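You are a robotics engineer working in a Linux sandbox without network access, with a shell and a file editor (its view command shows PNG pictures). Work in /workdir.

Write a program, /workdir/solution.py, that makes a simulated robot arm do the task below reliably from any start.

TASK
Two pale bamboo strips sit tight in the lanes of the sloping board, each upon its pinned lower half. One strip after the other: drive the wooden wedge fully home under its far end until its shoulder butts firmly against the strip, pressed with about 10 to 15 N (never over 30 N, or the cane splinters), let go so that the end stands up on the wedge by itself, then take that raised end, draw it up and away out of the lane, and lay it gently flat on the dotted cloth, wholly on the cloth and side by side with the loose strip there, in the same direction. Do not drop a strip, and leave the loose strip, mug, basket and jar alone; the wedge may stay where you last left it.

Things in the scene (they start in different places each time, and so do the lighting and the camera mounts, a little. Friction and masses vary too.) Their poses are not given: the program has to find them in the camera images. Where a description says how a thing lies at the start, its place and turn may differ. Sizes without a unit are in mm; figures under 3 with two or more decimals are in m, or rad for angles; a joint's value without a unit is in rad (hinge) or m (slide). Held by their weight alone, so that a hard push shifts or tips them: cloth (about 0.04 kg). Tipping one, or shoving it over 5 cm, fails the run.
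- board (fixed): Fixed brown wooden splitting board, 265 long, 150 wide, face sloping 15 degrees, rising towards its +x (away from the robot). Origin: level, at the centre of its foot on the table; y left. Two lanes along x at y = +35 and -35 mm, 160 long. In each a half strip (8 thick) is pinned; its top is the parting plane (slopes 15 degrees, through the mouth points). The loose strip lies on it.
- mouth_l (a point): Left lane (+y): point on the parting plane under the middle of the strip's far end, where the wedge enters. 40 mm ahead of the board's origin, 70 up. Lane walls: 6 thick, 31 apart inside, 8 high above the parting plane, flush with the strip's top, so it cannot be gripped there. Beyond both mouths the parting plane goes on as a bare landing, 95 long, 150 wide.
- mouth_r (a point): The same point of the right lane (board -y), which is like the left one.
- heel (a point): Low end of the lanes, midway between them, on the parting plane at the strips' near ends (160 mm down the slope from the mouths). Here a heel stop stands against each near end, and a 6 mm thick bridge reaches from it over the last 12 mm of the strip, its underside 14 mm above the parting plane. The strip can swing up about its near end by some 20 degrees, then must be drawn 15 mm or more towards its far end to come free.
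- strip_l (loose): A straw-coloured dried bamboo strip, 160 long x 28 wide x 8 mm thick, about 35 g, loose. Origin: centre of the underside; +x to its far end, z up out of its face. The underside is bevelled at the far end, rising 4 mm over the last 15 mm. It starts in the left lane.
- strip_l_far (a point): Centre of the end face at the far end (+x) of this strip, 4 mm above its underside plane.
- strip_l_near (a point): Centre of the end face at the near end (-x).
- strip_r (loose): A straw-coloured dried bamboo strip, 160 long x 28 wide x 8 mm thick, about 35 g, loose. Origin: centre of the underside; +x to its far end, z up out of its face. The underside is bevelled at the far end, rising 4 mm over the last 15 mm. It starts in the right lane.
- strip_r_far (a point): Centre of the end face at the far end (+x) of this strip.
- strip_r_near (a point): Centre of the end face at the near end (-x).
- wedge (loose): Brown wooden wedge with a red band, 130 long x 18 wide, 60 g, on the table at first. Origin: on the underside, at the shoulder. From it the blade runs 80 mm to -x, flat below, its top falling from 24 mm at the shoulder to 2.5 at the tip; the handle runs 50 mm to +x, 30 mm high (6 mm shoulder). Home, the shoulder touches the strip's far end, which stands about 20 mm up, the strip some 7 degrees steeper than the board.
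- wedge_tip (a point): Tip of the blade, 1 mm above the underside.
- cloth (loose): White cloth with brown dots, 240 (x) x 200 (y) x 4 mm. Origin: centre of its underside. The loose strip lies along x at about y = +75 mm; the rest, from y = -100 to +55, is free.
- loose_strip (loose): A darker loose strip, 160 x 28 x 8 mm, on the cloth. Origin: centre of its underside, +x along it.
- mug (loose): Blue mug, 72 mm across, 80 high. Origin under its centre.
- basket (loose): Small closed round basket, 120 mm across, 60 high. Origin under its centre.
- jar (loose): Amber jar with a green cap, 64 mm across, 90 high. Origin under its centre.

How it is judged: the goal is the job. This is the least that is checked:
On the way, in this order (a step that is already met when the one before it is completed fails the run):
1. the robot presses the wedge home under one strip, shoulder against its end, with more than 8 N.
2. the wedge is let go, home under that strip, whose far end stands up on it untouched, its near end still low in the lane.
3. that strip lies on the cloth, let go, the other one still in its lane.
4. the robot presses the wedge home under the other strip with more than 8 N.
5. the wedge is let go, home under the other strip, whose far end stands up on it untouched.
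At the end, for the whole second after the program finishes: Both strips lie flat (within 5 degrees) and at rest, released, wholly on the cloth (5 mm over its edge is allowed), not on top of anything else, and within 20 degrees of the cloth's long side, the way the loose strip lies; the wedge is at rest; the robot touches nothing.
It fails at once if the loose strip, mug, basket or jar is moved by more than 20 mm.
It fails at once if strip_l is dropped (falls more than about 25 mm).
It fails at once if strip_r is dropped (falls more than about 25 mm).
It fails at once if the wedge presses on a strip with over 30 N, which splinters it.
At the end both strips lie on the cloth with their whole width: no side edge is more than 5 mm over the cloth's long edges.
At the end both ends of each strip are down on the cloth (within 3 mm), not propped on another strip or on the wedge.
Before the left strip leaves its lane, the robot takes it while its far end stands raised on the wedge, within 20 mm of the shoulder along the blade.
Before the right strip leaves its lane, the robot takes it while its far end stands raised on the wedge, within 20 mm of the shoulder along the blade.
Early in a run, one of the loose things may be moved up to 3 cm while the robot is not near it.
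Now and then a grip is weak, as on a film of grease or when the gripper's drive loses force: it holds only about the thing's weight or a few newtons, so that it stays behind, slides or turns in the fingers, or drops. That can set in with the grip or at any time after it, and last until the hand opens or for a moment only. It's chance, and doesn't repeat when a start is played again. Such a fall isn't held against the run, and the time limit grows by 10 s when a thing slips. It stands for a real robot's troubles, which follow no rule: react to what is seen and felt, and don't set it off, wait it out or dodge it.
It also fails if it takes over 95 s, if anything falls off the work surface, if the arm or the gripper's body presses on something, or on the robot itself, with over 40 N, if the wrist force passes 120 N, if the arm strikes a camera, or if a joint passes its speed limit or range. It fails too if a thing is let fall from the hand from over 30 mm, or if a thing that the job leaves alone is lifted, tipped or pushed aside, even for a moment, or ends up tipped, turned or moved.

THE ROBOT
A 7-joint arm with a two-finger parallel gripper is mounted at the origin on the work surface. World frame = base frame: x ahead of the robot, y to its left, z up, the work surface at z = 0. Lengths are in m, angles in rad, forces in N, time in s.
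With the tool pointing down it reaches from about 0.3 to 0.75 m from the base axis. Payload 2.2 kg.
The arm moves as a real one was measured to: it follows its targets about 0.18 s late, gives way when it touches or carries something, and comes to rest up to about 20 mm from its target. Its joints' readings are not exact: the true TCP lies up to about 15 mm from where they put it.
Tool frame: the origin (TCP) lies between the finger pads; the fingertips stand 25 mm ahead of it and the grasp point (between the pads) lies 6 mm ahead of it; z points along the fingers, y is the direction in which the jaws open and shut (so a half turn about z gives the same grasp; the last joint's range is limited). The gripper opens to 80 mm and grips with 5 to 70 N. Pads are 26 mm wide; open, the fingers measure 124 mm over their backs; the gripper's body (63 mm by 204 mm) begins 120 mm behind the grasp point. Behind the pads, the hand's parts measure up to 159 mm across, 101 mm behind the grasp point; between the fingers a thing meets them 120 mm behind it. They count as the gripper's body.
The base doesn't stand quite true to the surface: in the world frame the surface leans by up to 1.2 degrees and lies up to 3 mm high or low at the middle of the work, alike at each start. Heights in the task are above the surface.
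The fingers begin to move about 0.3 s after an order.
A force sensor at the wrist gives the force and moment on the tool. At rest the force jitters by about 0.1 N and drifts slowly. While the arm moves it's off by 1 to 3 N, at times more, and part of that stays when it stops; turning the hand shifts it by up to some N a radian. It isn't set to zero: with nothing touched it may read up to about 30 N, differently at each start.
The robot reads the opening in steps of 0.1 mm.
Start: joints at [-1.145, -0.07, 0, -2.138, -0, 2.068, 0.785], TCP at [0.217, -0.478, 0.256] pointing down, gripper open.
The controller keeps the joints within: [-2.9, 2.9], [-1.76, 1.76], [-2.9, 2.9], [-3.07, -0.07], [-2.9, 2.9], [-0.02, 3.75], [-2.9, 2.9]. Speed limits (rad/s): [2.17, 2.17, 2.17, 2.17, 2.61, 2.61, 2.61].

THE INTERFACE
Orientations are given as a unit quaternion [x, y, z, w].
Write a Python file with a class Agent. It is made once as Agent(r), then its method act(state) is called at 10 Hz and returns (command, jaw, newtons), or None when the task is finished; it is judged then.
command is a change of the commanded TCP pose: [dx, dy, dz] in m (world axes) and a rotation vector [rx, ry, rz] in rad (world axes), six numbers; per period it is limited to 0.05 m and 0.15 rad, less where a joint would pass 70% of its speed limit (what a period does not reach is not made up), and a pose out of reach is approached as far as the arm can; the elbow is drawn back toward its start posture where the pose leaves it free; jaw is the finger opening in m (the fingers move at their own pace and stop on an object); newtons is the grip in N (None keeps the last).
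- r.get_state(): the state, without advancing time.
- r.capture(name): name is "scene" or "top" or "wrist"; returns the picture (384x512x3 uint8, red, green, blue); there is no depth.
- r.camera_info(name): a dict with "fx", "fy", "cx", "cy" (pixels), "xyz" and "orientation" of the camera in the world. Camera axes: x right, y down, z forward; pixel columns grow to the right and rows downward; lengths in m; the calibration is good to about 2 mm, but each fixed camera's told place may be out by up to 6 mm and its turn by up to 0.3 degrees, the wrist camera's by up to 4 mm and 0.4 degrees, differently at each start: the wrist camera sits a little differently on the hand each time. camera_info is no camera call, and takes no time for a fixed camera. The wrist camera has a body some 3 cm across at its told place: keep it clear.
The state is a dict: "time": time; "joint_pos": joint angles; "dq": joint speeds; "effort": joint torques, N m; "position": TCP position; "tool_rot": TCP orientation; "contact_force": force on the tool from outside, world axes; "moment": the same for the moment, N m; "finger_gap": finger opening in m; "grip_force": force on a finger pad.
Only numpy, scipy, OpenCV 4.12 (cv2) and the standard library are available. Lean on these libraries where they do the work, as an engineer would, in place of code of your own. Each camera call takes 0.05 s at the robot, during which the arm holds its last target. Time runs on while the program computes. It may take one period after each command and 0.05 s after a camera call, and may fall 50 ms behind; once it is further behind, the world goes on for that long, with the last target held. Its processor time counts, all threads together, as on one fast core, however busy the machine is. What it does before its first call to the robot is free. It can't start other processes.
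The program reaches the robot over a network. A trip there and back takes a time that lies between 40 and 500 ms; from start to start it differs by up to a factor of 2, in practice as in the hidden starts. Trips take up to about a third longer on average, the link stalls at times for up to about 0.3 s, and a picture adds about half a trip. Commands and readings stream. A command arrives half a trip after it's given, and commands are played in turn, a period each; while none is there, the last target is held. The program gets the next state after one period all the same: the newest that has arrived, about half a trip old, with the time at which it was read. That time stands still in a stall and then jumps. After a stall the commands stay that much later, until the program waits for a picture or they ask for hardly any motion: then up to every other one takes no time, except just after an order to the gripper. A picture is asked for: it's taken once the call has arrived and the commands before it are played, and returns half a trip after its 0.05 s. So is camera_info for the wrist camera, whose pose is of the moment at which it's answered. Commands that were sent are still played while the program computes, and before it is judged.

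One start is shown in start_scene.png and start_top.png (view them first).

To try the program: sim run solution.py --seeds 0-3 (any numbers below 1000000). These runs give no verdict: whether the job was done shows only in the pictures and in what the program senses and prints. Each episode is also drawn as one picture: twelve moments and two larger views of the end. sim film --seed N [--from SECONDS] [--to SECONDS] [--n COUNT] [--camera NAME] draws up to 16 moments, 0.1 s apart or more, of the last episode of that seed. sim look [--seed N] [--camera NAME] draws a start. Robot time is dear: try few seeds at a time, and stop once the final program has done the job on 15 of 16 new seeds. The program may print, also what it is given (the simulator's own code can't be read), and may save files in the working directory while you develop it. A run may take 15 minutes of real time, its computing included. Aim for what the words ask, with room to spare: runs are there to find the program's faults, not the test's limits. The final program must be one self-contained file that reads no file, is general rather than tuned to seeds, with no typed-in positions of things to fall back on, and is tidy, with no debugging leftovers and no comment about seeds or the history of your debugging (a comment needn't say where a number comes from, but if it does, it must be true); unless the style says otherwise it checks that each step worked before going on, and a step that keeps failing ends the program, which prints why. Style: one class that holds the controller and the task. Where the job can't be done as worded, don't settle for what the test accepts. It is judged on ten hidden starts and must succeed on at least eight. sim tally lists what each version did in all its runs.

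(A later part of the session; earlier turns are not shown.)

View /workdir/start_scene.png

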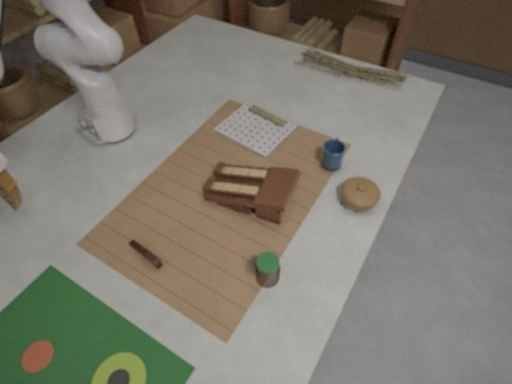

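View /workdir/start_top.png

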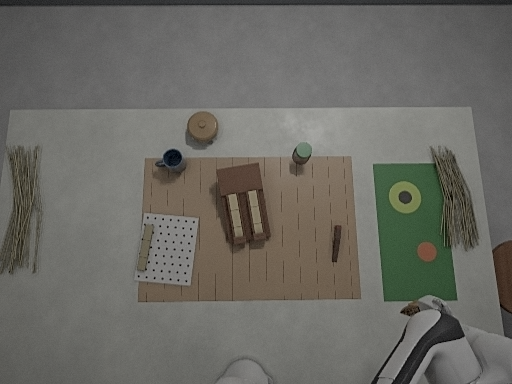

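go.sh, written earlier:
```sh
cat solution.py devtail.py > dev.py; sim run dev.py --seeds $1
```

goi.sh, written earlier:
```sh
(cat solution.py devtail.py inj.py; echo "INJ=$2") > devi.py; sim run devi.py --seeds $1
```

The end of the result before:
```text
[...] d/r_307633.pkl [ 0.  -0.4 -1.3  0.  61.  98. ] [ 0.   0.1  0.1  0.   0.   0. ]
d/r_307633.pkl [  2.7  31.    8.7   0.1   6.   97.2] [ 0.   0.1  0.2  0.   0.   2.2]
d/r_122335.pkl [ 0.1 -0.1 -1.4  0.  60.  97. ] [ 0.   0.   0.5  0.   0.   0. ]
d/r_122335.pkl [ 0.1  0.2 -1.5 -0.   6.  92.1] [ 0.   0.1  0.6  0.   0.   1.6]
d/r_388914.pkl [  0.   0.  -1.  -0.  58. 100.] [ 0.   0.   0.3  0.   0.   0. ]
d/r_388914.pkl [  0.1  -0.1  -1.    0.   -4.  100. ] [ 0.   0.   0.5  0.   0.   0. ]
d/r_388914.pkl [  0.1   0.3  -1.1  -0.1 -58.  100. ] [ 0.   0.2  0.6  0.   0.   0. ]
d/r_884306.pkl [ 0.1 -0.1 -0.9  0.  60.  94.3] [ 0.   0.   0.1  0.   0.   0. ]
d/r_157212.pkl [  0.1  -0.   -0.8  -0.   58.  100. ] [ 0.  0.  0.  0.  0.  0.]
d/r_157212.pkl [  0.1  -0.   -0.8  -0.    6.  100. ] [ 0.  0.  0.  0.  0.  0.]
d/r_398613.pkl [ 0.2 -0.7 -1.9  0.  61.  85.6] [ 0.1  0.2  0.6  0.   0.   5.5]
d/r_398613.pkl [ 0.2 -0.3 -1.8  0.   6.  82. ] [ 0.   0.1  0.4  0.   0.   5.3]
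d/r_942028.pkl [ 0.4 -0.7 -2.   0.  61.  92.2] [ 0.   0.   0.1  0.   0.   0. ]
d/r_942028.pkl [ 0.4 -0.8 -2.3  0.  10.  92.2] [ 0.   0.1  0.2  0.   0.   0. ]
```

```bash
cd /workdir && cat solution.py; cat devtail.py go.sh goi.sh
```

```text
"""Wedge two bamboo strips up out of their lanes and lay them on the cloth.

The top camera gives rough places. The wrist camera, calibrated on the fingers, measures each thing
relative to the hand just before it is handled, and the wrist force closes the last millimetres.
"""
from collections import deque
from types import SimpleNamespace

import cv2
import numpy as np
from numpy.linalg import inv, norm
from scipy import ndimage
from scipy.optimize import least_squares
from scipy.spatial.transform import Rotation

cv2.setNumThreads(1)
MM = 1e-3
DEG = np.pi / 180

# The things. The board's frame lies in the parting plane, midway between the mouths, x up the slope.
# A strip's frame is under the middle of its far end, the wedge's under its shoulder.
SLOPE = 15 * DEG
MOUTH = (.040, 0, .070)                     # from the middle of the board's foot
LANES = {'left': .035, 'right': -.035}
STRIP_LENGTH, STRIP_WIDTH, STRIP_HEIGHT = .160, .028, .008
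BLADE, WEDGE_WIDTH, WEDGE_HEIGHT = .080, .018, .030
BAND = np.array([.042, 0, .030])            # middle of the red band, on top of the handle
CLOTH_TOP = .004

# The job.
PRESS, PRESS_DOWN = 14.5, 3.                # N, along the lane and onto the parting plane
WEDGE_GRIP, STRIP_GRIP = 60., 30.           # N
TIP_DOWN = 3 * DEG                          # keeps the tip on the landing as it enters the mouth
TRIES = 4

# The arm: link length, offset and twist (quarter turns); its stiffness at the joints and at the tool;
# the torque that each joint needs for its load, and either way for its friction.
LINKS = [(0, .333, 0), (0, 0, -1), (0, .316, 1), (.0825, 0, 1), (-.0825, .384, -1), (0, 0, 1), (.088, 0, 1)]
JOINT_STIFFNESS = np.diag([67., 50, 83, 42, 58, 42, 17])
TOOL_STIFFNESS = np.diag([316., 316, 316, 11.5, 11.5, 11.5])
LOAD = np.array([-.05, -1.4, -.15, 1.05, -.03, -.1, 0])
FRICTION = np.array([.38, .85, .42, 1.3, 1., .9, .45])
FINGERTIP = .025                            # ahead of the TCP
PAD_GIVE = .008                             # the soft fingers shut by less than this into what they hold
CLOSE_ENOUGH = np.repeat([.5 * MM, .15 * DEG], 3)
WEIGH = np.array([1, 1, 1, .1, .1, .1])     # makes turns comparable with shifts


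class Retry(Exception):
    """A step did not work and may be tried again."""


class GiveUp(Exception):
    """The job cannot go on."""


# ---------------------------------------------------------------- poses (4x4 matrices)
def pose(x=0., y=0., z=0., yaw=0., rise=0., roll=0.):
    """Pose whose x axis heads along `yaw` and climbs by `rise`."""
    T = np.eye(4)
    T[:3, :3] = Rotation.from_euler('ZYX', [yaw, -rise, roll]).as_matrix()
    T[:3, 3] = x, y, z
    return T


def from_vector(v):
    """Pose made of a shift and a rotation vector."""
    T = np.eye(4)
    T[:3, :3] = cv2.Rodrigues(np.array(v[3:], float))[0]
    T[:3, 3] = v[:3]
    return T


def from_quat(xyz, quat):
    return from_vector(np.r_[xyz, Rotation.from_quat(quat).as_rotvec()])


def minus(A, B):
    """Shift and rotation vector, in world axes, that lead from B to A."""
    return np.r_[A[:3, 3] - B[:3, 3], Rotation.from_matrix(A[:3, :3] @ B[:3, :3].T).as_rotvec()]


def plus(B, v):
    """The inverse of minus."""
    T = from_vector(v)
    T[:3, :3] = T[:3, :3] @ B[:3, :3]
    T[:3, 3] += B[:3, 3]
    return T


def apply(T, points):
    return np.asarray(points) @ T[:3, :3].T + T[:3, 3]


def heading(T):
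    return np.arctan2(T[1, 0], T[0, 0])


def climb(T):
    return np.arcsin(np.clip(T[2, 0], -1, 1))


def at_height(T, z):
    return pose(z=z - T[2, 3]) @ T


def tips(x, y, z):
    """Tool pose, pointing down, that has the middle of the fingertips at the given point."""
    return pose(x, y, z + FINGERTIP, roll=np.pi)


WEDGE_HOLD = tips(.022, 0, .009)            # the hand in the frame of the thing it holds
END_HOLD = tips(-.019, 0, -.0045)
MIDDLE_HOLD = tips(-STRIP_LENGTH / 2, 0, 0)


def drooped(hold, thickness, angle):
    """The hold after the thing has turned between the pads, its -x end downward."""
    pivot = pose(hold[0, 3], 0, (max(hold[2, 3] - FINGERTIP, 0) + thickness) / 2)
    return pivot @ pose(rise=-angle) @ inv(pivot) @ hold


def rise_on_wedge(shoulder):
    """How steeply a strip stands when the wedge's shoulder is this far beyond a strip's length from its near end."""
    return np.interp(shoulder / MM, (-50, -15, -6, -4, 0, 65), (15.3, 11.7, 10, 8, 7.8, 1)) * DEG


def jacobian(joints, tcp):
    T, columns = np.eye(4), []
    for (length, offset, twist), angle in zip(LINKS, joints):
        T = T @ from_vector([length, 0, 0, twist * np.pi / 2, 0, 0]) @ from_vector([0, 0, offset, 0, 0, angle])
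        columns.append(np.r_[np.cross(T[:3, 2], tcp - T[:3, 3]), T[:3, 2]])
    return np.array(columns).T


# ---------------------------------------------------------------- edge models, in mm
def edges(*lines, pitch=4):
    """Points along lines (start, end, direction of the brighter side) and their mirror images in y.

    Each row holds a point, its line's direction and the direction of the brighter side."""
    rows = []
    for a, b, bright in np.array(lines, float):
        count = max(5, int(norm(b - a) / pitch))
        rows += [np.r_[p * MM, (b - a) / norm(b - a), bright] for p in np.linspace(a, b, count + 2)[1:-1]]
    return np.vstack([rows, np.array(rows) * np.tile([1, -1, 1], 3)])


def placed(T, model):
    return np.hstack([apply(T, model[:, :3]), model[:, 3:6] @ T[:3, :3].T, model[:, 6:] @ T[:3, :3].T])


def finger_edges(gap):
    y = gap / MM / 2
    return edges(((12.5, y, 25), (-12.5, y, 25), (0, -1, 0)), ((-12.5, y, 25), (-13, y, -50), (0, -1, 0)),
                 ((12.5, y + 3, 25), (13, y + 16.5, -15), (0, 1, 0)), pitch=2)


def wedge_edges(eye):
    """The wedge's outline as seen from a point in its frame."""
    model = edges(((-80, 9, 2.5), (0, 9, 24), (0, 1, 0)), ((0, 9, 30), (38, 9, 30), (0, 1, 0)),
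                  ((-80, 0, 2.5), (-80, 9, 2.5), (-1, 0, 0)))
    model[model[:, 7] * eye[1] > WEDGE_WIDTH / 2, 2] = 0
    return model


LANDING = edges(((0, 75, 0), (95, 75, 0), (0, 1, 0)), ((95, 0, 0), (95, 75, 0), (1, 0, 0)))
STRIP = edges(((0, 14, 8), (-140, 14, 8), (0, -1, 0)), ((0, 0, 8), (0, 14, 8), (-1, 0, 0)))
WHOLE_STRIP = np.vstack([STRIP, edges(((-160, 0, 8), (-160, 14, 8), (1, 0, 0)))])
CLOTH = edges(((-120, 100, 4), (120, 100, 4), (0, -1, 0)), ((120, 0, 4), (120, 100, 4), (-1, 0, 0)),
              ((-120, 0, 4), (-120, 100, 4), (1, 0, 0)), pitch=8)


# ---------------------------------------------------------------- pictures
def make_view(picture, info, camera):
    """A picture's geometry and the channels in which the things stand out."""
    r, g, b = cv2.split(picture.astype(np.float32))
    straw = np.minimum((g - (r + b) / 2) / (g + 20), .2)
    return SimpleNamespace(
        pose=camera, focal=np.array([info['fx'], info['fy']]), centre=np.array([info['cx'], info['cy']]),
        shade=np.log(g + 30), straw=straw, pale=np.log(g + 30) + 3 * straw,
        blue=b, white=2 * np.log((b + 30) / (r + 30)),
        red=cv2.GaussianBlur((r - g - np.maximum(g - b, 0)) / (r + 60), (0, 0), 1))


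def project(view, points):
    """Pixels of world points."""
    p = (points - view.pose[:3, 3]) @ view.pose[:3, :3]
    return p[..., :2] / np.maximum(p[..., 2:], 1e-3) * view.focal + view.centre


def unproject(view, pixels, frame, z):
    """Where the pixels' rays meet the plane at height z of a frame, in that frame."""
    camera = inv(frame) @ view.pose
    rays = np.insert((pixels - view.centre) / view.focal, 2, 1, axis=-1) @ camera[:3, :3].T
    return camera[:3, 3] + rays * (z - camera[2, 3]) / rays[..., 2:]


def sample(image, pixels):
    """Values of the image at a 2-D array of pixels; NaN outside it."""
    return cv2.remap(image, pixels.astype(np.float32), None, cv2.INTER_LINEAR, borderValue=np.nan)


def plane_grid(xs, ys, z):
    return np.stack(np.meshgrid(xs, ys, [z]), -1)[:, :, 0]


def blank(view, image, frame, xs, ys, z):
    """Leave a rectangle in a frame out of the image."""
    corners = project(view, apply(frame, plane_grid(xs, ys, z).reshape(-1, 3)))
    cv2.fillConvexPoly(image, cv2.convexHull(np.clip(corners, -5000, 5000).astype(np.int32)), np.nan)


def match(view, image, z, boxes, half, turn):
    """Find a pattern of boxes (x0, x1, y0, y1, shade) that lies at height z. Returns pose and score."""
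    step = .004
    grid = plane_grid(np.arange(.15, .95, step), np.arange(-.65, .65, step), z)
    flat = sample(cv2.GaussianBlur(image, (0, 0), .5), project(view, grid))
    flat = np.nan_to_num(flat, nan=np.nanmedian(flat))
    n = int(half / step)
    patch = plane_grid(*[np.arange(-n, n + 1) * step] * 2, 0)
    best = (None, -1)
    for yaw in np.arange(-turn, turn, 3 * DEG):
        x, y, _ = np.moveaxis(apply(pose(yaw=-yaw), patch), -1, 0)
        pattern = np.zeros_like(x)
        for x0, x1, y0, y1, shade in boxes:
            pattern += (shade - pattern) * np.clip(np.min([x - x0, x1 - x, y - y0, y1 - y], 0) / step + .5, 0, 1)
        scores = cv2.matchTemplate(flat, pattern.astype(np.float32), cv2.TM_CCOEFF_NORMED)
        _, score, _, (column, row) = cv2.minMaxLoc(scores)
        if score > best[1]:
            best = (pose(*grid[row + n, column + n, :2], yaw=yaw), score)
    return best


def search(view, image, model, guesses, reach=0., step=2.5 * MM):
    """The guess, shifted by up to `reach` in its own xy plane, at which the model's edges show best."""
    model = model[::max(1, len(model) // 60)]
    axis = np.arange(-round(reach / step), round(reach / step) + 1) * step
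    shifts = plane_grid(axis, axis, 0.).reshape(-1, 1, 3)
    best = (-np.inf, None)
    for T in guesses:
        bright, dark = (sample(image, project(view, apply(T, model[:, :3] + side * model[:, 6:] + shifts)))
                        for side in (step, -step))
        score = np.nan_to_num(np.clip(bright - dark, -.5, .5)).mean(1)
        if score.max() > best[0]:
            best = (score.max(), T @ pose(*shifts[score.argmax(), 0]))
    return best[1]


def turned(T, turn, step=2.5 * DEG, about=(0, 0, 0)):
    """The pose turned either way by up to `turn` around one of its points."""
    pivot = pose(*about)
    return [T @ pivot @ pose(yaw=yaw) @ inv(pivot) for yaw in np.arange(-turn, turn + step / 2, step)]


def fit(view, image, model, guess, slack, reaches=(5, 3, 2), mark=None):
    """Pull a model onto the image's edges, and one of its points onto a pixel if `mark` gives both.

    `slack` is the guess's uncertainty along and about its own axes, in mm and degrees.
    Returns the pose and the share of the visible model that lies on an edge."""
    slack = np.array(slack) * np.repeat([MM, DEG], 3)
    x = np.zeros(6)
    for reach in reaches:
        T = guess @ from_vector(x * slack)
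        at, along, aside = (project(view, apply(T, model[:, :3] + MM * d)) for d in (0, model[:, 3:6], model[:, 6:]))
        normal = (along - at)[:, ::-1] * [1, -1]
        normal *= (np.sign((normal * (aside - at)).sum(1)) / norm(normal, axis=1))[:, None]
        steps = np.arange(-reach - 1, reach + 1.01, .25)
        profile = sample(image, at[:, None] + steps[:, None] * normal[:, None])
        rise, steps = profile[:, 8:] - profile[:, :-8], steps[4:-4]
        visible = np.isfinite(rise[:, abs(steps) <= 1]).all(1)
        rise = np.nan_to_num(rise)
        use = visible & (rise.max(1) > .06)
        if use.sum() < 8:
            return guess, 0.
        rise, normal, points = rise[use], normal[use], model[use, :3]
        weight = np.maximum(rise - .6 * rise.max(1, keepdims=True), 0)
        weight *= abs(steps - steps[rise.argmax(1), None]) <= 1.5
        found = at[use] + (weight @ steps / weight.sum(1))[:, None] * normal

        def misfit(T):
            return ((project(view, apply(T, points)) - found) * normal).sum(1)

        def residuals(v):
            T = guess @ from_vector(v * slack)
            r = misfit(T) / (reach / 4)
            pinned = 2 * (project(view, apply(T, mark[0])) - mark[1]) if mark else []
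            return np.r_[np.sign(r) * np.sqrt(np.log1p(r * r)) * reach / 4, pinned, v]

        x = least_squares(residuals, x, method='lm', xtol=1e-3, ftol=1e-4, max_nfev=100).x
    T = guess @ from_vector(x * slack)
    return T, (abs(misfit(T)) < 1).sum() / max(visible.sum(), len(model) / 3)


def red_spots(view, wedge, reach):
    """Pixels that may be the wedge's band, within `reach` of where its pose has it; the reddest first."""
    red = np.nan_to_num(view.red)
    labels = ndimage.label(red > .15)[0]
    spots = []
    for label, box in enumerate(ndimage.find_objects(labels), 1):
        spot = red[box] * (labels[box] == label)
        middle = ndimage.center_of_mass(np.maximum(spot - .6 * spot.max(), 0))
        pixel = np.array([box[1].start + middle[1], box[0].start + middle[0]])
        if 10 < np.count_nonzero(spot) < 900 and norm(unproject(view, pixel, wedge, BAND[2]) - BAND) < reach:
            spots.append((spot.max(), pixel))
    return [pixel for _, pixel in sorted(spots, key=lambda spot: -spot[0])]


def dark_lines(shade):
    """How much each place in a profile of shades is darker than those next to it."""
    return np.nan_to_num(ndimage.gaussian_filter1d(shade, 3) - ndimage.gaussian_filter1d(shade, 1))


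def find_nodes(view, strip):
    """Points along the middle of a strip, and how strongly a node crosses it at each."""
    grid = plane_grid(np.arange(-.032, -.135, -.0007), np.arange(-.006, .007, .002), STRIP_HEIGHT)
    return grid.mean(0), dark_lines(sample(view.shade, project(view, apply(strip, grid))).mean(0))


class Agent:
    """The controller and the task. Steps are generators that yield one command per period."""

    def __init__(self, r):
        self.r = r
        self.state = r.get_state()
        self.jaw, self.grip = .08, WEDGE_GRIP
        self.hand_twist = np.eye(4)             # how the real hand is turned against its reading
        self.commanded = self.reading()
        self.path = deque([self.commanded] * 7, maxlen=7)
        self.sliding = np.zeros(7)              # which way each joint was last asked to turn
        self.trim = np.zeros(6)                 # integral term, as a force and moment at the tool
        self.last_time = -1.
        self.tare = np.zeros(3)
        self.held_width = self.hold = self.band_in_hand = self.strip_nodes = None
        self.wrist_info = self.mount = None
        self.board = self.wedge = self.cloth = self.strip = None
        self.table_height = 0.                  # where the wedge lay, as the arm's readings have it
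        self.wedge_in_lane = False              # whether it was last left flat in a lane
        self.board_sightings = []
        self.flat_strips = set(LANES.values())
        self.taken_from = .061                  # the cloth is free below this y
        self.steps = self.job()

    def act(self, state):
        self.state = state
        try:
            return next(self.steps, None)
        except (GiveUp, Retry) as reason:
< truncated lines 348-729 >
...min(.004 + .5 * up, .03)), FINGERTIP - up)
                 for x in (-.013, .013) for side in (1, -1) for up in np.arange(.01, .11, .005)]
        away = -np.sign((inv(self.board) @ thing)[1, 3])
        for roll in np.arange(0, 22, 3) * DEG:
            x, y, z = apply(inv(self.board) @ thing @ pose(roll=away * roll) @ hold, backs).T
            if not any((abs(y) < .079) & (x > -.175) & (x < .1) & (z < .003)):
                break
        return thing @ pose(roll=away * roll)

    def take_wedge(self):
        for found_anew in (False, True):
            self.jaw = .05
            on_board = self.over_board(self.wedge[:3, 3])
            view = yield from self.look_from(self.wedge @ tips(.012, 0, .055 if on_board else .105))
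            if self.wedge_in_lane and (inv(self.board) @ self.wedge)[0, 3] < .015:
                self.sight_board(view)
            if self.wedge_in_lane and self.see_wedge_in_lane(view) or self.see_wedge(view, .065, 30 * DEG):
                break
            if found_anew:
                raise Retry('the wedge does not show clearly')
            yield from self.find_wedge()
        self.jaw = .038
        yield from self.move(self.leaned(self.wedge, WEDGE_HOLD, self.jaw) @ pose(z=.032) @ WEDGE_HOLD, limit=10)
        if not on_board:
            yield from self.settle()
            self.see_wedge(self.look(), .015, 4 * DEG)
            self.table_height = self.wedge[2, 3]
        wedge = self.leaned(self.wedge, WEDGE_HOLD, self.jaw)
        yield from self.move(wedge @ WEDGE_HOLD, speed=.05, limit=10)
        yield from self.settle((3.5, 2.5, 3))
        self.zero_force()
        yield from self.close_on(wedge, WEDGE_WIDTH, WEDGE_GRIP)
        self.band_in_hand = None
        self.check_wedge_hold()

    def check_wedge_hold(self):
        if abs(self.wedge_droop(self.look())) > 3 * DEG or self.grip_is_weak():
            raise Retry('the wedge is not held firmly')

    def blade_pose(self, lane, tip, height, pitch):
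        """Hand pose that has the wedge's tip at the given place on the board, pitched tip down."""
        return self.board @ pose(tip, lane, height, rise=pitch) @ pose(BLADE) @ self.hold

    def blade_tip(self, hand):
        return apply(inv(self.board) @ hand @ inv(self.hold), (-BLADE, 0, 0))

    def bring_wedge(self, lane):
        """Carry the wedge to a lane and set its tip down on the landing, just before the mouth."""
        hover = [self.blade_pose(lane, .012, .026, TIP_DOWN), self.blade_pose(lane, .011, .011, TIP_DOWN)]
        yield from self.move(self.goal() @ pose(z=-.028), speed=.06)
        yield from self.wait(.1)
        self.check_wedge_hold()
        if not self.over_board(self.wedge[:3, 3]):
            yield from self.travel(hover.pop(0), .25)
            yield from self.wait(.2)
        yield from self.move(*hover, speed=.12, limit=10)
        yield from self.settle((4, 2.5, 6))
        self.check_wedge_hold()
        self.zero_force()
        if not (yield from self.touch_down(self.board, .02, 1.5)):
            raise Retry("the wedge's tip did not bear on the landing")

    def drive_wedge(self, lane):
        """Slide the wedge in, bearing down lightly, then press its shoulder against the strip."""
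        along_and_up = self.board[:3, [0, 2]].T
        tip, _, height = self.blade_tip(self.goal())
        self.flat_strips.discard(lane)
        home = -BLADE - .003
        push, pressed = np.array([2., PRESS_DOWN]), 0
        for _ in range(100):
            along, _, up = self.force(self.board)
            to_go, astray, sunk = self.blade_tip(self.hand()) - (home, lane, height)
            if along > 8 and to_go > .008:
                raise Retry('the wedge stuck on its way in')
            if to_go < -.007 or sunk < -.007:
                raise Retry('the wedge slid in the fingers')
            if self.state['time'] > self.last_time:
                pressed = pressed + 1 if along > PRESS - 1.5 else 0
                if pressed >= 3:
                    self.stay()
                    yield from self.wait(.1, np.eye(3))
                    return
                push[1] = np.clip(push[1] + .15 * (PRESS_DOWN - up), -5, 8)
                if tip > home:
                    tip -= .002 if tip > -.008 else min(.005, .001 + .3 * (tip - home))
                else:
                    push[0] = min(push[0] + np.clip(.3 * (PRESS - along), -1.5, 1.5 if along > 4 else 1), 32)
            pitch = np.interp(tip, (-.06, -.015), (.5 * DEG, TIP_DOWN))
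            yield self.track(self.blade_pose(lane - .5 * astray, tip, height, pitch), along_and_up, -push @ along_and_up)
        raise Retry('the wedge did not come home')

    def put_wedge_down(self):
        """After a mishap, leave the wedge where it can be taken afresh."""
        self.stay()
        yield from self.wait(.2, np.eye(3))
        if self.hold is not None:
            wedge = self.hand() @ inv(self.hold)
            on_board = self.over_board(apply(wedge, (-BLADE / 2, 0, 0)))
            x, y, height = self.blade_tip(self.hand())
            self.wedge_in_lane = on_board and x < -.008 and height < .003
            if on_board:
                self.wedge = self.board @ pose(BLADE + min(x, 0), y)
            else:
                self.wedge = pose(*wedge[:2, 3], self.table_height, heading(wedge))
            if self.held_width:
                if (height if on_board else wedge[2, 3] - self.table_height) > .003:
                    place = self.leaned(self.wedge @ pose(.008 if on_board and x > 0 else 0), self.hold, .038)
                    yield from self.lower(place, BLADE, WEDGE_HEIGHT, self.wedge_droop(self.look()))
                if on_board and x > 0:          # or it may topple off the landing's far edge
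                    inward = -self.blade_tip(self.hand())[0] * self.board[:3, 0]
                    yield from self.move(pose(*inward) @ self.goal(), speed=.03)
        yield from self.let_go(.038)

    def lower(self, place, length, thickness, droop):
        """Set the held thing down at a place. If it droops, its low end lands first and it is swung flat."""
        def hand_at(angle, clearance):
            return (place @ pose(-length, 0, clearance, rise=angle) @ pose(length) @
                    drooped(self.hold, thickness, angle))

        if droop > 10 * DEG:
            yield from self.travel(hand_at(droop, .025), .15)
            yield from self.move(*[hand_at(a, .004) for a in np.linspace(droop, 8 * DEG, 5)], speed=.07, limit=10)
        else:
            yield from self.move(hand_at(0, .026), speed=.11, limit=10)
        yield from self.settle((6, 5, 8))
        self.zero_force()
        yield from self.move(hand_at(0, .009), speed=.03, limit=10)
        return (yield from self.touch_down(place, .02))

    # ------------------------------------------------------------ the strips
    def move_strip(self, lane):
        """Take the raised strip, or the same strip wherever it has fallen, and lay it on the cloth."""
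        try:
            if self.strip is not None or (yield from self.strip_still_raised(lane)):
                yield from self.draw_strip(lane)
            else:
                yield from self.find_strip()
                if self.lies_well():
                    return
                yield from self.pick_up_strip()
            yield from self.lay_strip()
        except Retry:
            self.strip = None
            self.stay()
            if self.held_width:
                self.zero_force()
                yield from self.touch_down(pose(), self.hand()[2, 3])
            yield from self.let_go(.044)
            raise

    def look_at_lane(self, lane):
        self.jaw = .056
        clear = max(.024 + FINGERTIP - (inv(self.board) @ self.goal())[2, 3], 0)
        yield from self.move(pose(*clear * self.board[:3, 2]) @ self.goal(), self.board @ tips(-.02, lane, .04), speed=.1)
        yield from self.settle()
        view = self.look()
        self.sight_board(view)
        return view

    def strip_still_raised(self, lane):
        if abs((inv(self.board) @ self.hand())[1, 3] - lane) > .06:
            return False
        short = self.see_raised_strip((yield from self.look_at_lane(lane)), lane)
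        if short is not None and short > .015:
            yield from self.insist('raising the strip again', self.raise_strip, lane)
        return short is not None

    def draw_strip(self, lane):
        """Take the raised end, swing it up off the wedge, draw it from under the bridge and lift it clear."""
        strip = inv(self.board) @ self.strip
        heel, side, _ = apply(strip, (-STRIP_LENGTH, 0, 0))
        draw = max(.026 - STRIP_LENGTH - heel, 0)

        def strip_at(swing, drawn=0., lifted=0.):
            return (self.board @ pose(heel, side, 0, heading(strip), climb(strip) + swing) @
                    pose(STRIP_LENGTH + drawn, 0, lifted))

        self.jaw = .044
        yield from self.move(strip_at(0) @ END_HOLD, speed=.05, limit=10)
        yield from self.settle((3, 2, 2))
        yield from self.close_on(strip_at(0), STRIP_WIDTH, STRIP_GRIP)
        way = [T @ self.hold for T in (strip_at(0), strip_at(4 * DEG), strip_at(4 * DEG, draw))]
        yield from self.move(*way[1:], speed=.04, limit=12)
        yield from self.move(strip_at(2 * DEG, draw + .008, .035) @ self.hold, speed=.08, limit=12)
        yield from self.wait(.3)
        droop = self.strip_droop(self.look())
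        print('droop', droop / DEG)
        if droop > 11 * DEG or self.grip_is_weak():
            yield from self.move(*way[::-1], speed=.05, limit=12)
            yield from self.wait(.3)
            yield from self.let_go(.044)
            raise Retry('the strip was not held firmly and was put back')

    def find_strip(self):
        """Find a fallen strip, leaving out the lanes and the strips that were on the cloth before."""
        view = yield from self.look_around()
        straw = np.clip(view.straw, -.01, .07)
        straw[view.straw > .13] = np.nan
        blank(view, straw, self.cloth, (-.12, .12), (self.taken_from - .006, .13), .012)
        for y in LANES.values():
            blank(view, straw, self.board, (-STRIP_LENGTH, 0), (y - .016, y + .016), .004)
        pattern = [(-.08, .08, -.014, .014, 1)]
        middle, score = match(view, straw, self.cloth[2, 3] + STRIP_HEIGHT, pattern, .09, 90 * DEG)
        middle = at_height(middle, self.cloth[2, 3])
        on_board = apply(self.board, unproject(view, project(view, middle[:3, 3]), self.board, STRIP_HEIGHT))
        if self.over_board(on_board):
            yaw = heading(middle) - heading(self.board)
            middle = self.board @ pose(*apply(inv(self.board), on_board), yaw=yaw)
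        self.see_lying_strip(view, middle @ pose(STRIP_LENGTH / 2))
        if score < .25:
            raise GiveUp('the fallen strip cannot be found')
        self.jaw = .056
        if not self.see_lying_strip((yield from self.look_from(self.strip @ pose(z=.08) @ MIDDLE_HOLD)), self.strip):
            raise Retry('the fallen strip does not show clearly')

    def pick_up_strip(self):
        """Take a fallen strip by its middle."""
        self.jaw = .04
        strip = self.leaned(self.strip, MIDDLE_HOLD, self.jaw)
        yield from self.move(strip @ pose(z=.04) @ MIDDLE_HOLD, strip @ pose(z=.018) @ MIDDLE_HOLD, speed=.06, limit=10)
        yield from self.settle((5, 2.5, 5))
        self.zero_force()
        if (yield from self.touch_down(strip, .03)):
            yield from self.move(pose(z=.001) @ self.goal())
        yield from self.close_on(strip, STRIP_WIDTH, STRIP_GRIP)
        self.hold = MIDDLE_HOLD
        yield from self.move(self.goal() @ pose(z=-.04), speed=.08, limit=12)

    def free_place(self):
        """The cloth's y at which a strip lies beside those already there, with room for a finger."""
        return max(self.taken_from - .037, -.075)

    def lay_strip(self):
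        """Carry the strip high enough to clear the cloth's edge even if it comes to hang, and lay it down."""
        view = yield from self.look_from(self.cloth @ tips(.03, self.free_place(), .15), .25)
        droop = self.strip_droop(view)
        print('droop', droop / DEG)
        self.see_cloth(view)
        place = self.cloth @ pose(STRIP_LENGTH / 2, self.free_place(), CLOTH_TOP)
        near_end_first = pose(rise=np.clip(DEG - droop, 0, 4 * DEG))
        if not (yield from self.lower(place @ near_end_first, STRIP_LENGTH, STRIP_HEIGHT, droop)):
            raise Retry('the cloth was not felt')
        yield from self.let_go(.044)
        yield from self.move(pose(z=.03) @ self.goal(), place @ tips(-.04, 0, .06), speed=.12)
        self.jaw = .056
        yield from self.settle()
        if not (self.see_lying_strip(self.look(), place) and self.lies_well()):
            raise Retry('the strip does not lie as it should')

    def lies_well(self):
        """Whether the strip lies flat, straight and wholly on the free part of the cloth; notes the room it takes."""
        strip = inv(self.cloth) @ self.strip
        x, y, z = apply(strip, plane_grid((-STRIP_LENGTH, 0), (-STRIP_WIDTH / 2, STRIP_WIDTH / 2), 0.)).reshape(-1, 3).T
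        print('laid', x / MM, y / MM, z / MM)
        well = (abs(x).max() < .117 and -.097 < y.min() and y.max() < self.taken_from and z.max() < CLOTH_TOP + .007
                and abs(heading(strip)) < 12 * DEG)
        if well:
            self.taken_from = y.min()
        return well


# ======== development wrapper
import pickle as _pk, time as _tm, sys as _sys, traceback as _tb
np.set_printoptions(precision=1,suppress=True,linewidth=200)
_D=dict(log=[],pics=[],fits=[])
_mv=make_view
def make_view(p,i,c):
    _D['pics'].append((p,i,c,_A.state,_A.hand())); return _mv(p,i,c)
_fit=fit
def fit(view,image,model,guess,*a,**k):
    T,q=_fit(view,image,model,guess,*a,**k); n=_sys._getframe(1).f_code.co_name
    _D['fits'].append((len(_D['pics'])-1,n,project(view,apply(T,model[:,:3])),q,T,guess)); return T,q
_Base=Agent
class Agent(_Base):
    def act(s,st):
        global _A; _A=s
        try: c=super().act(st)
        except Exception: _tb.print_exc(file=_sys.stdout); c=None
        g=s.steps;n=[]
        while g is not None and getattr(g,'gi_frame',None): n.append(g.gi_code.co_name); g=g.gi_yieldfrom
        _D['log'].append(dict(st=s.state,n=n[1:],goal=s.goal(),hand=s.hand(),board=s.board,cloth=s.cloth,wedge=s.wedge,lead=s.trim.copy(),cmd=s.commanded,tare=s.tare,tw=s.hand_twist,mount=s.mount))
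        if c is None or (st['time']>85 and len(_D['log'])%40==0):
            name='d/r_%06d.pkl'%(abs(_D['pics'][0][2][:3,3].sum())*1e7%1e6); _pk.dump(_D,open(name,'wb'))
            print(name,'twist',minus(s.hand_twist,np.eye(4))[3:]/DEG)
        return c
    def wedge_droop(s,v):
        d=super().wedge_droop(v); print('wd %.1f'%(d/DEG),end=' '); return d
cat solution.py devtail.py > dev.py; sim run dev.py --seeds $1
(cat solution.py devtail.py inj.py; echo "INJ=$2") > devi.py; sim run devi.py --seeds $1
```

```bash
cd /workdir && sed -n 340,735p solution.py; wc -l solution.py
```

```text
        self.taken_from = .061                  # the cloth is free below this y
        self.steps = self.job()

    def act(self, state):
        self.state = state
        try:
            return next(self.steps, None)
        except (GiveUp, Retry) as reason:
            print(f'Stopped: {reason}')
            return None

    # ------------------------------------------------------------ motion
    def reading(self):
        return from_quat(self.state['position'], self.state['tool_rot'])

    def hand(self):
        return self.reading() @ self.hand_twist

    def goal(self):
        return self.path[-1] @ self.hand_twist

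    def force(self, frame):
        """Force on the hand since the last zero_force, in a frame's axes."""
        return (self.state['contact_force'] - self.tare) @ frame[:3, :3]

    def zero_force(self):
        self.tare = np.array(self.state['contact_force'])

    def path_error(self):
        """From the hand to the nearest point of the stretch of its path that it should now be on."""
        reading = self.reading()
        old, new = minus(self.path[-6], reading), minus(self.path[-3], reading)
        stretch = (new - old) * WEIGH
        return old + (new - old) * np.clip(-(old * WEIGH) @ stretch / (stretch @ stretch + 1e-12), 0, 1)

    def track(self, goal, blocked=(), push=(0, 0, 0)):
        """The command for one period: the goal, led by what load, friction and a wanted push would cost.

        What error remains is integrated, except along the `blocked` directions."""
        if self.held_width and self.state['finger_gap'] < self.held_width - PAD_GIVE:
            self.held_width = None
            raise Retry('it slipped out of the fingers')
        target = goal @ inv(self.hand_twist)
        J = jacobian(self.state['joint_pos'], self.state['position'])
        to_joints = np.linalg.pinv(J)
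        give = J @ inv(JOINT_STIFFNESS + J.T @ TOOL_STIFFNESS @ J)
        elbow_drift = .1 * (np.eye(7) - to_joints @ J) @ self.state['dq']
        elbow_drift -= np.clip(elbow_drift, -.0005, .0005)
        self.sliding = np.clip(self.sliding + (to_joints @ minus(target, self.path[-1]) + elbow_drift) / .002, -1, 1)
        free = np.eye(6)
        for direction in blocked:
            free[:3, :3] -= np.outer(direction, direction)
        if norm(free @ minus(target, self.path[0]) * WEIGH) > .01:
            self.trim *= .7
        elif self.state['time'] > self.last_time:
            error = free @ self.path_error()
            error -= np.clip(error, -CLOSE_ENOUGH, CLOSE_ENOUGH)
            error /= max(1, norm(error * WEIGH) / .003)
            self.trim = .97 * self.trim + (.1 if len(blocked) else .27) * free @ np.linalg.solve(give @ J.T, error)
        self.last_time = self.state['time']
        self.path.append(target)
        torque = LOAD + FRICTION * self.sliding + J.T @ self.trim + J[:3].T @ push
        command = minus(plus(target, give @ torque), self.commanded)
        command /= max(1, norm(command[:3]) / .049, norm(command[3:]) / .14, abs(to_joints @ command).max() / .12)
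        self.commanded = plus(self.commanded, command)
        return command, self.jaw, self.grip

    def move(self, *goals, speed=.3, limit=25.):
        """Pass smoothly through the poses; back off if the force changes by more than `limit`."""
        points = [self.goal(), *goals]
        legs = [minus(b, a) for a, b in zip(points, goals)]
        marks = np.cumsum([0] + [max(norm(leg[:3]), .35 * norm(leg[3:]), 1e-6) for leg in legs])
        to_joints = np.linalg.pinv(jacobian(self.state['joint_pos'], self.state['position']))
        turning = sum(abs(to_joints @ leg).max() for leg in legs)
        count = int(np.ceil(10 * max(marks[-1] / speed, 2.6 * np.sqrt(marks[-1]), turning / .75)))
        before = np.array(self.state['contact_force'])
        for t in np.arange(1, count + 1) / count:
            push = self.state['contact_force'] - before
            if norm(push) > limit:
                yield self.track(pose(*push / norm(push) * .005) @ self.hand())
                yield from self.wait(.5)
                raise Retry('the hand met something on its way')
            place = np.interp(t * t * (3 - 2 * t) * marks[-1], marks, range(len(marks)))
            leg = min(int(place), len(legs) - 1)
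            yield self.track(plus(points[leg], legs[leg] * (place - leg)))

    def wait(self, seconds, blocked=()):
        for _ in range(round(10 * seconds)):
            yield self.track(self.goal(), blocked)

    def stay(self):
        """Make the place where the hand is its goal."""
        self.path.extend([self.reading()] * len(self.path))
        self.sliding, self.trim = np.zeros(7), np.zeros(6)

    def travel(self, goal, speed=.3):
        """Go to a pose; on a long way, keep the fingertips above all that stands on the table."""
        start = self.goal()
        way = minus(goal, start)
        high = max(start[2, 3], goal[2, 3], .165 if norm(way[:2]) > .09 else 0)
        yield from self.move(at_height(start, max(start[2, 3], high - .02)), at_height(plus(start, .2 * way), high),
                             at_height(plus(start, .7 * way), high), goal, speed=speed)

    def settle(self, within=np.inf):
        """Wait until the hand is still and, for a while, until it is near its goal (mm along its axes)."""
        yield from self.wait(.3)
        for count in range(30):
            before, then = self.reading(), self.state['time']
            yield self.track(self.goal())
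            still = norm(minus(self.reading(), before) * WEIGH) < .012 * min(self.state['time'] - then, .1)
            near = all(abs(inv(self.goal()) @ self.hand())[:3, 3] / MM < within)
            if still and (near or count >= 15):
                return

    def look_from(self, viewpoint, speed=.3):
        """Travel to a pose in free air and take a picture there."""
        yield from self.travel(viewpoint, speed)
        yield from self.settle()
        view = self.look()
        miss = minus(self.hand(), self.goal())
        if norm(miss[:3]) > .007:               # more than friction explains: the controller cut a command short
            self.commanded = plus(self.commanded, miss * min(.7, .01 / norm(miss[:3])))
        return view

    def touch_down(self, frame, depth, newtons=2.5):
        """Sink along the frame's z, by `depth` at most. Returns whether something pushed back."""
        up, start = frame[:3, 2], self.goal()
        for sunk in np.arange(.0015, depth + .01, .0015):
            if self.force(frame)[2] > newtons:
                ahead = minus(self.hand(), self.goal())[:3] @ up
                self.path.extend([pose(*ahead * up) @ self.path[-1]] * len(self.path))
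                return True
            yield self.track(pose(*-min(sunk, depth) * up) @ start, [up], -min(sunk / .01, 1) * newtons * up)
        return False

    def close_on(self, thing, width, newtons):
        """Grip a thing and note how it is held; the jaws centre it and turn it straight."""
        self.jaw, self.grip = 0., newtons
        for _ in range(25):
            yield self.track(self.goal())
            if self.state['grip_force'] > .6 * newtons or self.state['finger_gap'] < width - PAD_GIVE:
                break
        if not -PAD_GIVE < self.state['finger_gap'] - width < .003:
            raise Retry(f"the fingers shut to {self.state['finger_gap'] / MM:.0f} mm, not {width / MM:.0f}")
        hold = inv(thing) @ self.hand()
        self.held_width, self.hold = width, pose(hold[0, 3], 0, hold[2, 3], rise=climb(hold), roll=np.pi)

    def grip_is_weak(self):
        return self.state['grip_force'] < .3 * self.grip

    def let_go(self, gap=.056):
        self.held_width, self.jaw = None, gap
        for _ in range(25):
            if self.state['finger_gap'] > STRIP_WIDTH + .003:
                return
            yield self.track(self.goal(), np.eye(3))
        raise GiveUp('the fingers do not open')

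    # ------------------------------------------------------------ seeing
    def survey(self):
        """Rough places of the things, from the top camera."""
        info = self.r.camera_info('top')
        view = make_view(self.r.capture('top'), info, from_quat(info['xyz'], info['orientation']))
        board = match(view, view.pale, .06, [(-.125, .135, -.075, .075, -1), (-.105, .04, .021, .049, .7),
                                             (-.105, .04, -.049, -.021, .7)], .17, 45 * DEG)
        wedge = match(view, view.pale, .015, [(-.065, .065, -.011, .011, -1)], .075, 75 * DEG)
        cloth = match(view, cv2.medianBlur(view.white, 5), CLOTH_TOP,
                      [(-.12, .12, -.1, .1, 1), (-.08, .08, .061, .089, 0)], .15, 45 * DEG)
        for name, (_, score) in (('board', board), ('wedge', wedge), ('cloth', cloth)):
            if score < .35:
                raise GiveUp(f'the top camera does not show the {name}')
        self.board = board[0] @ pose(*MOUTH, rise=SLOPE)
        self.wedge = wedge[0] @ pose(.015)
        self.cloth = cloth[0]

    def calibrate(self):
        """Find how the wrist camera sits on the hand from the outline of the open fingers."""
        self.wrist_info = info = self.r.camera_info('wrist')
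        told = inv(self.reading()) @ from_quat(info['xyz'], info['orientation'])
        view = make_view(self.r.capture('wrist'), info, told)
        fingers, share = fit(view, view.blue / np.percentile(view.blue, 75).astype(np.float32),
                             finger_edges(self.state['finger_gap']), np.eye(4), (4, 4, 4, .2, .2, .2), (14, 6, 3, 2))
        if share < .4:
            raise GiveUp('the wrist camera does not show the fingers')
        self.mount = inv(fingers) @ told

    def look(self):
        """A wrist picture with the fingers blanked out."""
        picture = self.r.capture('wrist')
        self.state = self.r.get_state()
        view = make_view(picture, self.wrist_info, self.hand() @ self.mount)
        hidden = np.zeros(picture.shape[:2], np.uint8)
        for side in (1, -1):
            corners = [(x, side * (self.state['finger_gap'] / 2 + y), z) for x in (-.0135, .014)
                       for y, z in ((0, .026), (.005, .026), (0, -.1), (.056, -.1))]
            outline = cv2.convexHull(project(view, apply(self.hand(), corners)).round().astype(np.int32))
            cv2.fillConvexPoly(hidden, outline, 1)
        for image in (view.straw, view.pale, view.white, view.red):
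            image[hidden > 0] = np.nan
        return view

    def see_board(self, view):
        model = np.vstack([LANDING] + [placed(pose(y=y), STRIP) for y in self.flat_strips])
        if self.board_sightings:
            guess, slack = search(view, view.pale, model, [self.board], .0075), (5, 5, .3, .2, .2, .5)
        else:
            guess, slack = search(view, view.pale, model, turned(self.board, 7.5 * DEG), .03), (9, 9, 9, 1, 1, 3)
        board, share = fit(view, view.pale, model, guess, slack, (7, 3, 2))
        if share < .4:
            raise Retry('the board is not where it was expected')
        self.board = board

    def sight_board(self, view):
        """Measure the board, and from how it seems to shift between sightings, the twist of the hand."""
        self.see_board(view)
        seen = inv(self.hand()) @ self.board
        self.board_sightings.append((self.reading(), seen))

        def scatter(v):
            twist = from_vector(np.r_[0, 0, 0, v])
            places = np.array([(reading @ twist @ board)[:3, 3] for reading, board in self.board_sightings])
            return np.r_[(places - places.mean(0)).ravel() / (.5 * MM), v / DEG / (.4, 1, 3)]

        self.hand_twist = from_vector(np.r_[0, 0, 0, least_squares(scatter, np.zeros(3)).x])
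        self.board = self.hand() @ seen
        view.pose = self.hand() @ self.mount

    def over_board(self, point):
        x, y, _ = apply(inv(self.board), point)
        return -.175 < x < .1 and abs(y) < .078

    def see_wedge(self, view, reach, turn):
        """Measure the wedge, which is within `reach` and `turn` of its last known pose. Returns success."""
        best = (None, .25)
        for pixel in red_spots(view, self.wedge, reach)[:3]:
            guess = self.wedge @ pose(*unproject(view, pixel, self.wedge, BAND[2]) - BAND)
            guess = search(view, view.pale, wedge_edges((0, 0, 1)), turned(guess, turn, DEG, BAND))
            model = wedge_edges(apply(inv(guess), view.pose[:3, 3]))
            found = fit(view, view.pale, model, guess, (9, 9, 3, .1, .1, 3), mark=(BAND, pixel))
            best = max(best, found, key=lambda result: result[1])
        if best[0] is not None:
            self.wedge, self.wedge_in_lane = best[0], False
        return best[0] is not None

    def see_wedge_in_lane(self, view):
        """Measure the wedge by its band alone, as its blade may be under a strip. Returns success."""
        for pixel in red_spots(view, self.wedge, .09)[:1]:
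            shift = unproject(view, pixel, self.wedge, BAND[2]) - BAND
            if abs(shift[1]) < .009:
                self.wedge = self.wedge @ pose(*shift)
                return True
        return False

    def see_raised_strip(self, view, lane):
        """Measure a strip that rests on the wedge with its near end in its lane.

        Returns how far its far end is short of the wedge's shoulder, or None if there is no such strip."""
        mouth, to_end = self.board @ pose(y=lane), pose(STRIP_LENGTH)
        spots = red_spots(view, mouth, .04)
        shoulder = (unproject(view, spots[0], mouth, BAND[2]) - BAND)[0] if spots else 0.
        guesses = [mouth @ pose(drawn - STRIP_LENGTH, yaw=yaw, rise=rise_on_wedge(shoulder - drawn))
                   for drawn in np.arange(0, .05, .002) for yaw in np.arange(-4, 4.1, .5) * DEG]
        model = placed(to_end, STRIP)
        guess = search(view, view.pale, model, guesses, step=1.5 * MM)
        heel, share = fit(view, view.pale, model, guess, (2, 1, .01, .01, .01, 1), (4, 2))
        over_blade = apply(heel, plane_grid(np.arange(.1, .15, .005), (-.005, .005), STRIP_HEIGHT))
        on_landing = apply(self.board, plane_grid(np.arange(.03, .08, .005), (-lane, 0), 0))
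        strip_colour, board_colour = (np.median(np.nan_to_num(sample(view.straw, project(view, points))))
                                      for points in (over_blade, on_landing))
        if share < .35 or strip_colour < board_colour + .06:
            return None
        self.strip = heel @ to_end
        self.strip_nodes = find_nodes(view, self.strip)
        return shoulder - (inv(mouth) @ self.strip)[0, 3]

    def see_lying_strip(self, view, guess):
        """Measure a strip that lies in the open, on the same surface as the guess. Returns success."""
        image = 8 * view.straw
        guess = search(view, image, WHOLE_STRIP, turned(guess, 7.5 * DEG, about=(-STRIP_LENGTH / 2, 0, 0)), .02)
        self.strip, share = fit(view, image, WHOLE_STRIP, guess, (9, 9, .2, .05, .05, 3))
        self.strip_nodes = find_nodes(view, self.strip)
        return share > .3

    def strip_droop(self, view):
        """How far the held strip has turned in the fingers, from where its nodes now show."""
        points, nodes = self.strip_nodes
        column, top = project(view, apply(self.hand(), (-.01, 0, .014))).astype(int)
        seen = dark_lines(view.shade[top:, column - 8:column + 9].mean(1))
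        best = (1e-6, 0.)
        for angle in np.arange(-12, 80) * DEG:
            rows = project(view, apply(self.hand() @ inv(drooped(self.hold, STRIP_HEIGHT, angle)), points))[:, 1]
            expected = np.interp(top + np.arange(len(seen)), rows, nodes, left=0, right=0)
            best = max(best, (expected @ seen / (norm(expected) + 1e-9) * (1 - .2 * abs(angle)), angle))
        return best[1]

    def wedge_droop(self, view):
        """How far the held wedge has turned in the fingers, from how its band has moved since the grip."""
        spots = red_spots(view, self.hand() @ inv(self.hold), .04)
        if not spots:
            raise Retry('the wedge does not show between the fingers')
        if self.band_in_hand is None:
            self.band_in_hand = spots[0]
        angles = np.arange(-30, 80) * DEG
        rows = np.array([project(view, apply(self.hand() @ inv(drooped(self.hold, WEDGE_HEIGHT, a)), BAND))[1]
                         for a in angles])
        return np.interp(spots[0][1] - self.band_in_hand[1], rows - np.interp(0, angles, rows), angles)

    def see_cloth(self, view):
        """Measure the cloth, and how much of it is free, past the strip in the hand."""
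        strips = cv2.dilate((view.straw > np.nanmedian(view.straw) + .03).astype(np.uint8), np.ones((9, 9))) > 0
        view.white[strips] = np.nan
        guess = at_height(self.cloth, self.board[2, 3] - MOUTH[2])
        guess = search(view, view.white, CLOTH, turned(guess, 9 * DEG, 3 * DEG), .05, 4 * MM)
        cloth, share = fit(view, view.white + view.shade, CLOTH, guess, (9, 9, .7, .3, .3, 3), (6, 3, 2))
        if share < .25:
            raise Retry('the cloth is not where it was expected')
        self.cloth = cloth
        blank(view, view.straw, self.hand() @ inv(self.hold), (-.17, .01), (-.022, .022), STRIP_HEIGHT)
        ys = np.arange(-.094, .094, .002)
        straw = sample(view.straw, project(view, apply(cloth, plane_grid(np.arange(-.1, .1, .002), ys, .012))))
        taken = ys[(straw > np.nanpercentile(straw, 30) + .035).sum(1) > 8]
        self.taken_from = min([*taken, self.taken_from])

    def look_around(self):
        """A wrist picture from high above the place where something was lost."""
        self.jaw = .08
        x, y, _ = self.goal()[:3, 3]
        return (yield from self.look_from(pose(min(x - .05, .64), y, yaw=heading(self.board)) @ tips(0, 0, .2)))

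    # ------------------------------------------------------------ the task
    def job(self):
        self.survey()
        self.calibrate()
        yield from self.insist('measuring the board', self.measure_board)
        for name, lane in LANES.items():
            yield from self.insist(f'raising the {name} strip', self.raise_strip, lane)
            yield from self.insist(f'moving the {name} strip', self.move_strip, lane)
        print('Both strips lie on the cloth.')

    def insist(self, doing, step, *args):
        for _ in range(TRIES):
            try:
                return (yield from step(*args))
            except Retry as reason:
                print(f"{self.state['time']:.0f} s, {doing}: {reason}")
        raise GiveUp(f'{doing} failed {TRIES} times')

    def measure_board(self):
        """Sight the board from two places, and shift the other things by the error found in its place."""
        for viewpoint in (tips(-.07, 0, .065), tips(.025, LANES['left'], .05)):
            before = self.board
            self.sight_board((yield from self.look_from(self.board @ viewpoint)))
            shift = minus(self.board, before)
            self.wedge, self.cloth = plus(self.wedge, shift), plus(self.cloth, shift)

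    # ------------------------------------------------------------ the wedge
    def raise_strip(self, lane):
        """Drive the wedge home under a strip and leave the strip's end standing on it."""
        self.hold = None
        try:
            yield from self.take_wedge()
            tip = apply(inv(self.board) @ self.wedge, (-BLADE, 0, 0))
            if tip[0] > -.008 or abs(tip[1] - lane) > .008 or abs(tip[2]) > .004:
                yield from self.bring_wedge(lane)
            yield from self.drive_wedge(lane)
        except Retry:
            yield from self.put_wedge_down()
            raise
        self.wedge, self.wedge_in_lane = self.board @ pose(0, lane), True
        yield from self.let_go()
        view = yield from self.look_at_lane(lane)
        short = self.see_raised_strip(view, lane)
        if short is None or abs(short) > .008 or not red_spots(view, self.wedge, .012):
            raise Retry('the strip does not stand on the wedge at its shoulder')

    def find_wedge(self):
        view = yield from self.look_around()
        below, self.wedge_in_lane = self.hand()[:3, 3], False
        table = pose(*below[:2], self.table_height, heading(self.board))
        for surface in (self.board, table):
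            self.wedge = surface
            if self.see_wedge(view, .3, np.pi) and self.over_board(self.wedge[:3, 3]) == (surface is self.board):
                if np.cos(heading(self.wedge) - np.arctan2(below[1], below[0])) < -.3:
                    raise GiveUp('the wedge lies turned further than the wrist can follow')
                return
        raise GiveUp('the wedge cannot be found')

    def leaned(self, thing, hold, gap):
        """The thing's pose, rolled away from the board as far as the backs of the fingers need."""
        backs = [(x, side * (gap / 2 + min(.004 + .5 * up, .03)), FINGERTIP - up)
                 for x in (-.013, .013) for side in (1, -1) for up in np.arange(.01, .11, .005)]
        away = -np.sign((inv(self.board) @ thing)[1, 3])
        for roll in np.arange(0, 22, 3) * DEG:
            x, y, z = apply(inv(self.board) @ thing @ pose(roll=away * roll) @ hold, backs).T
            if not any((abs(y) < .079) & (x > -.175) & (x < .1) & (z < .003)):
                break
987 solution.py
```

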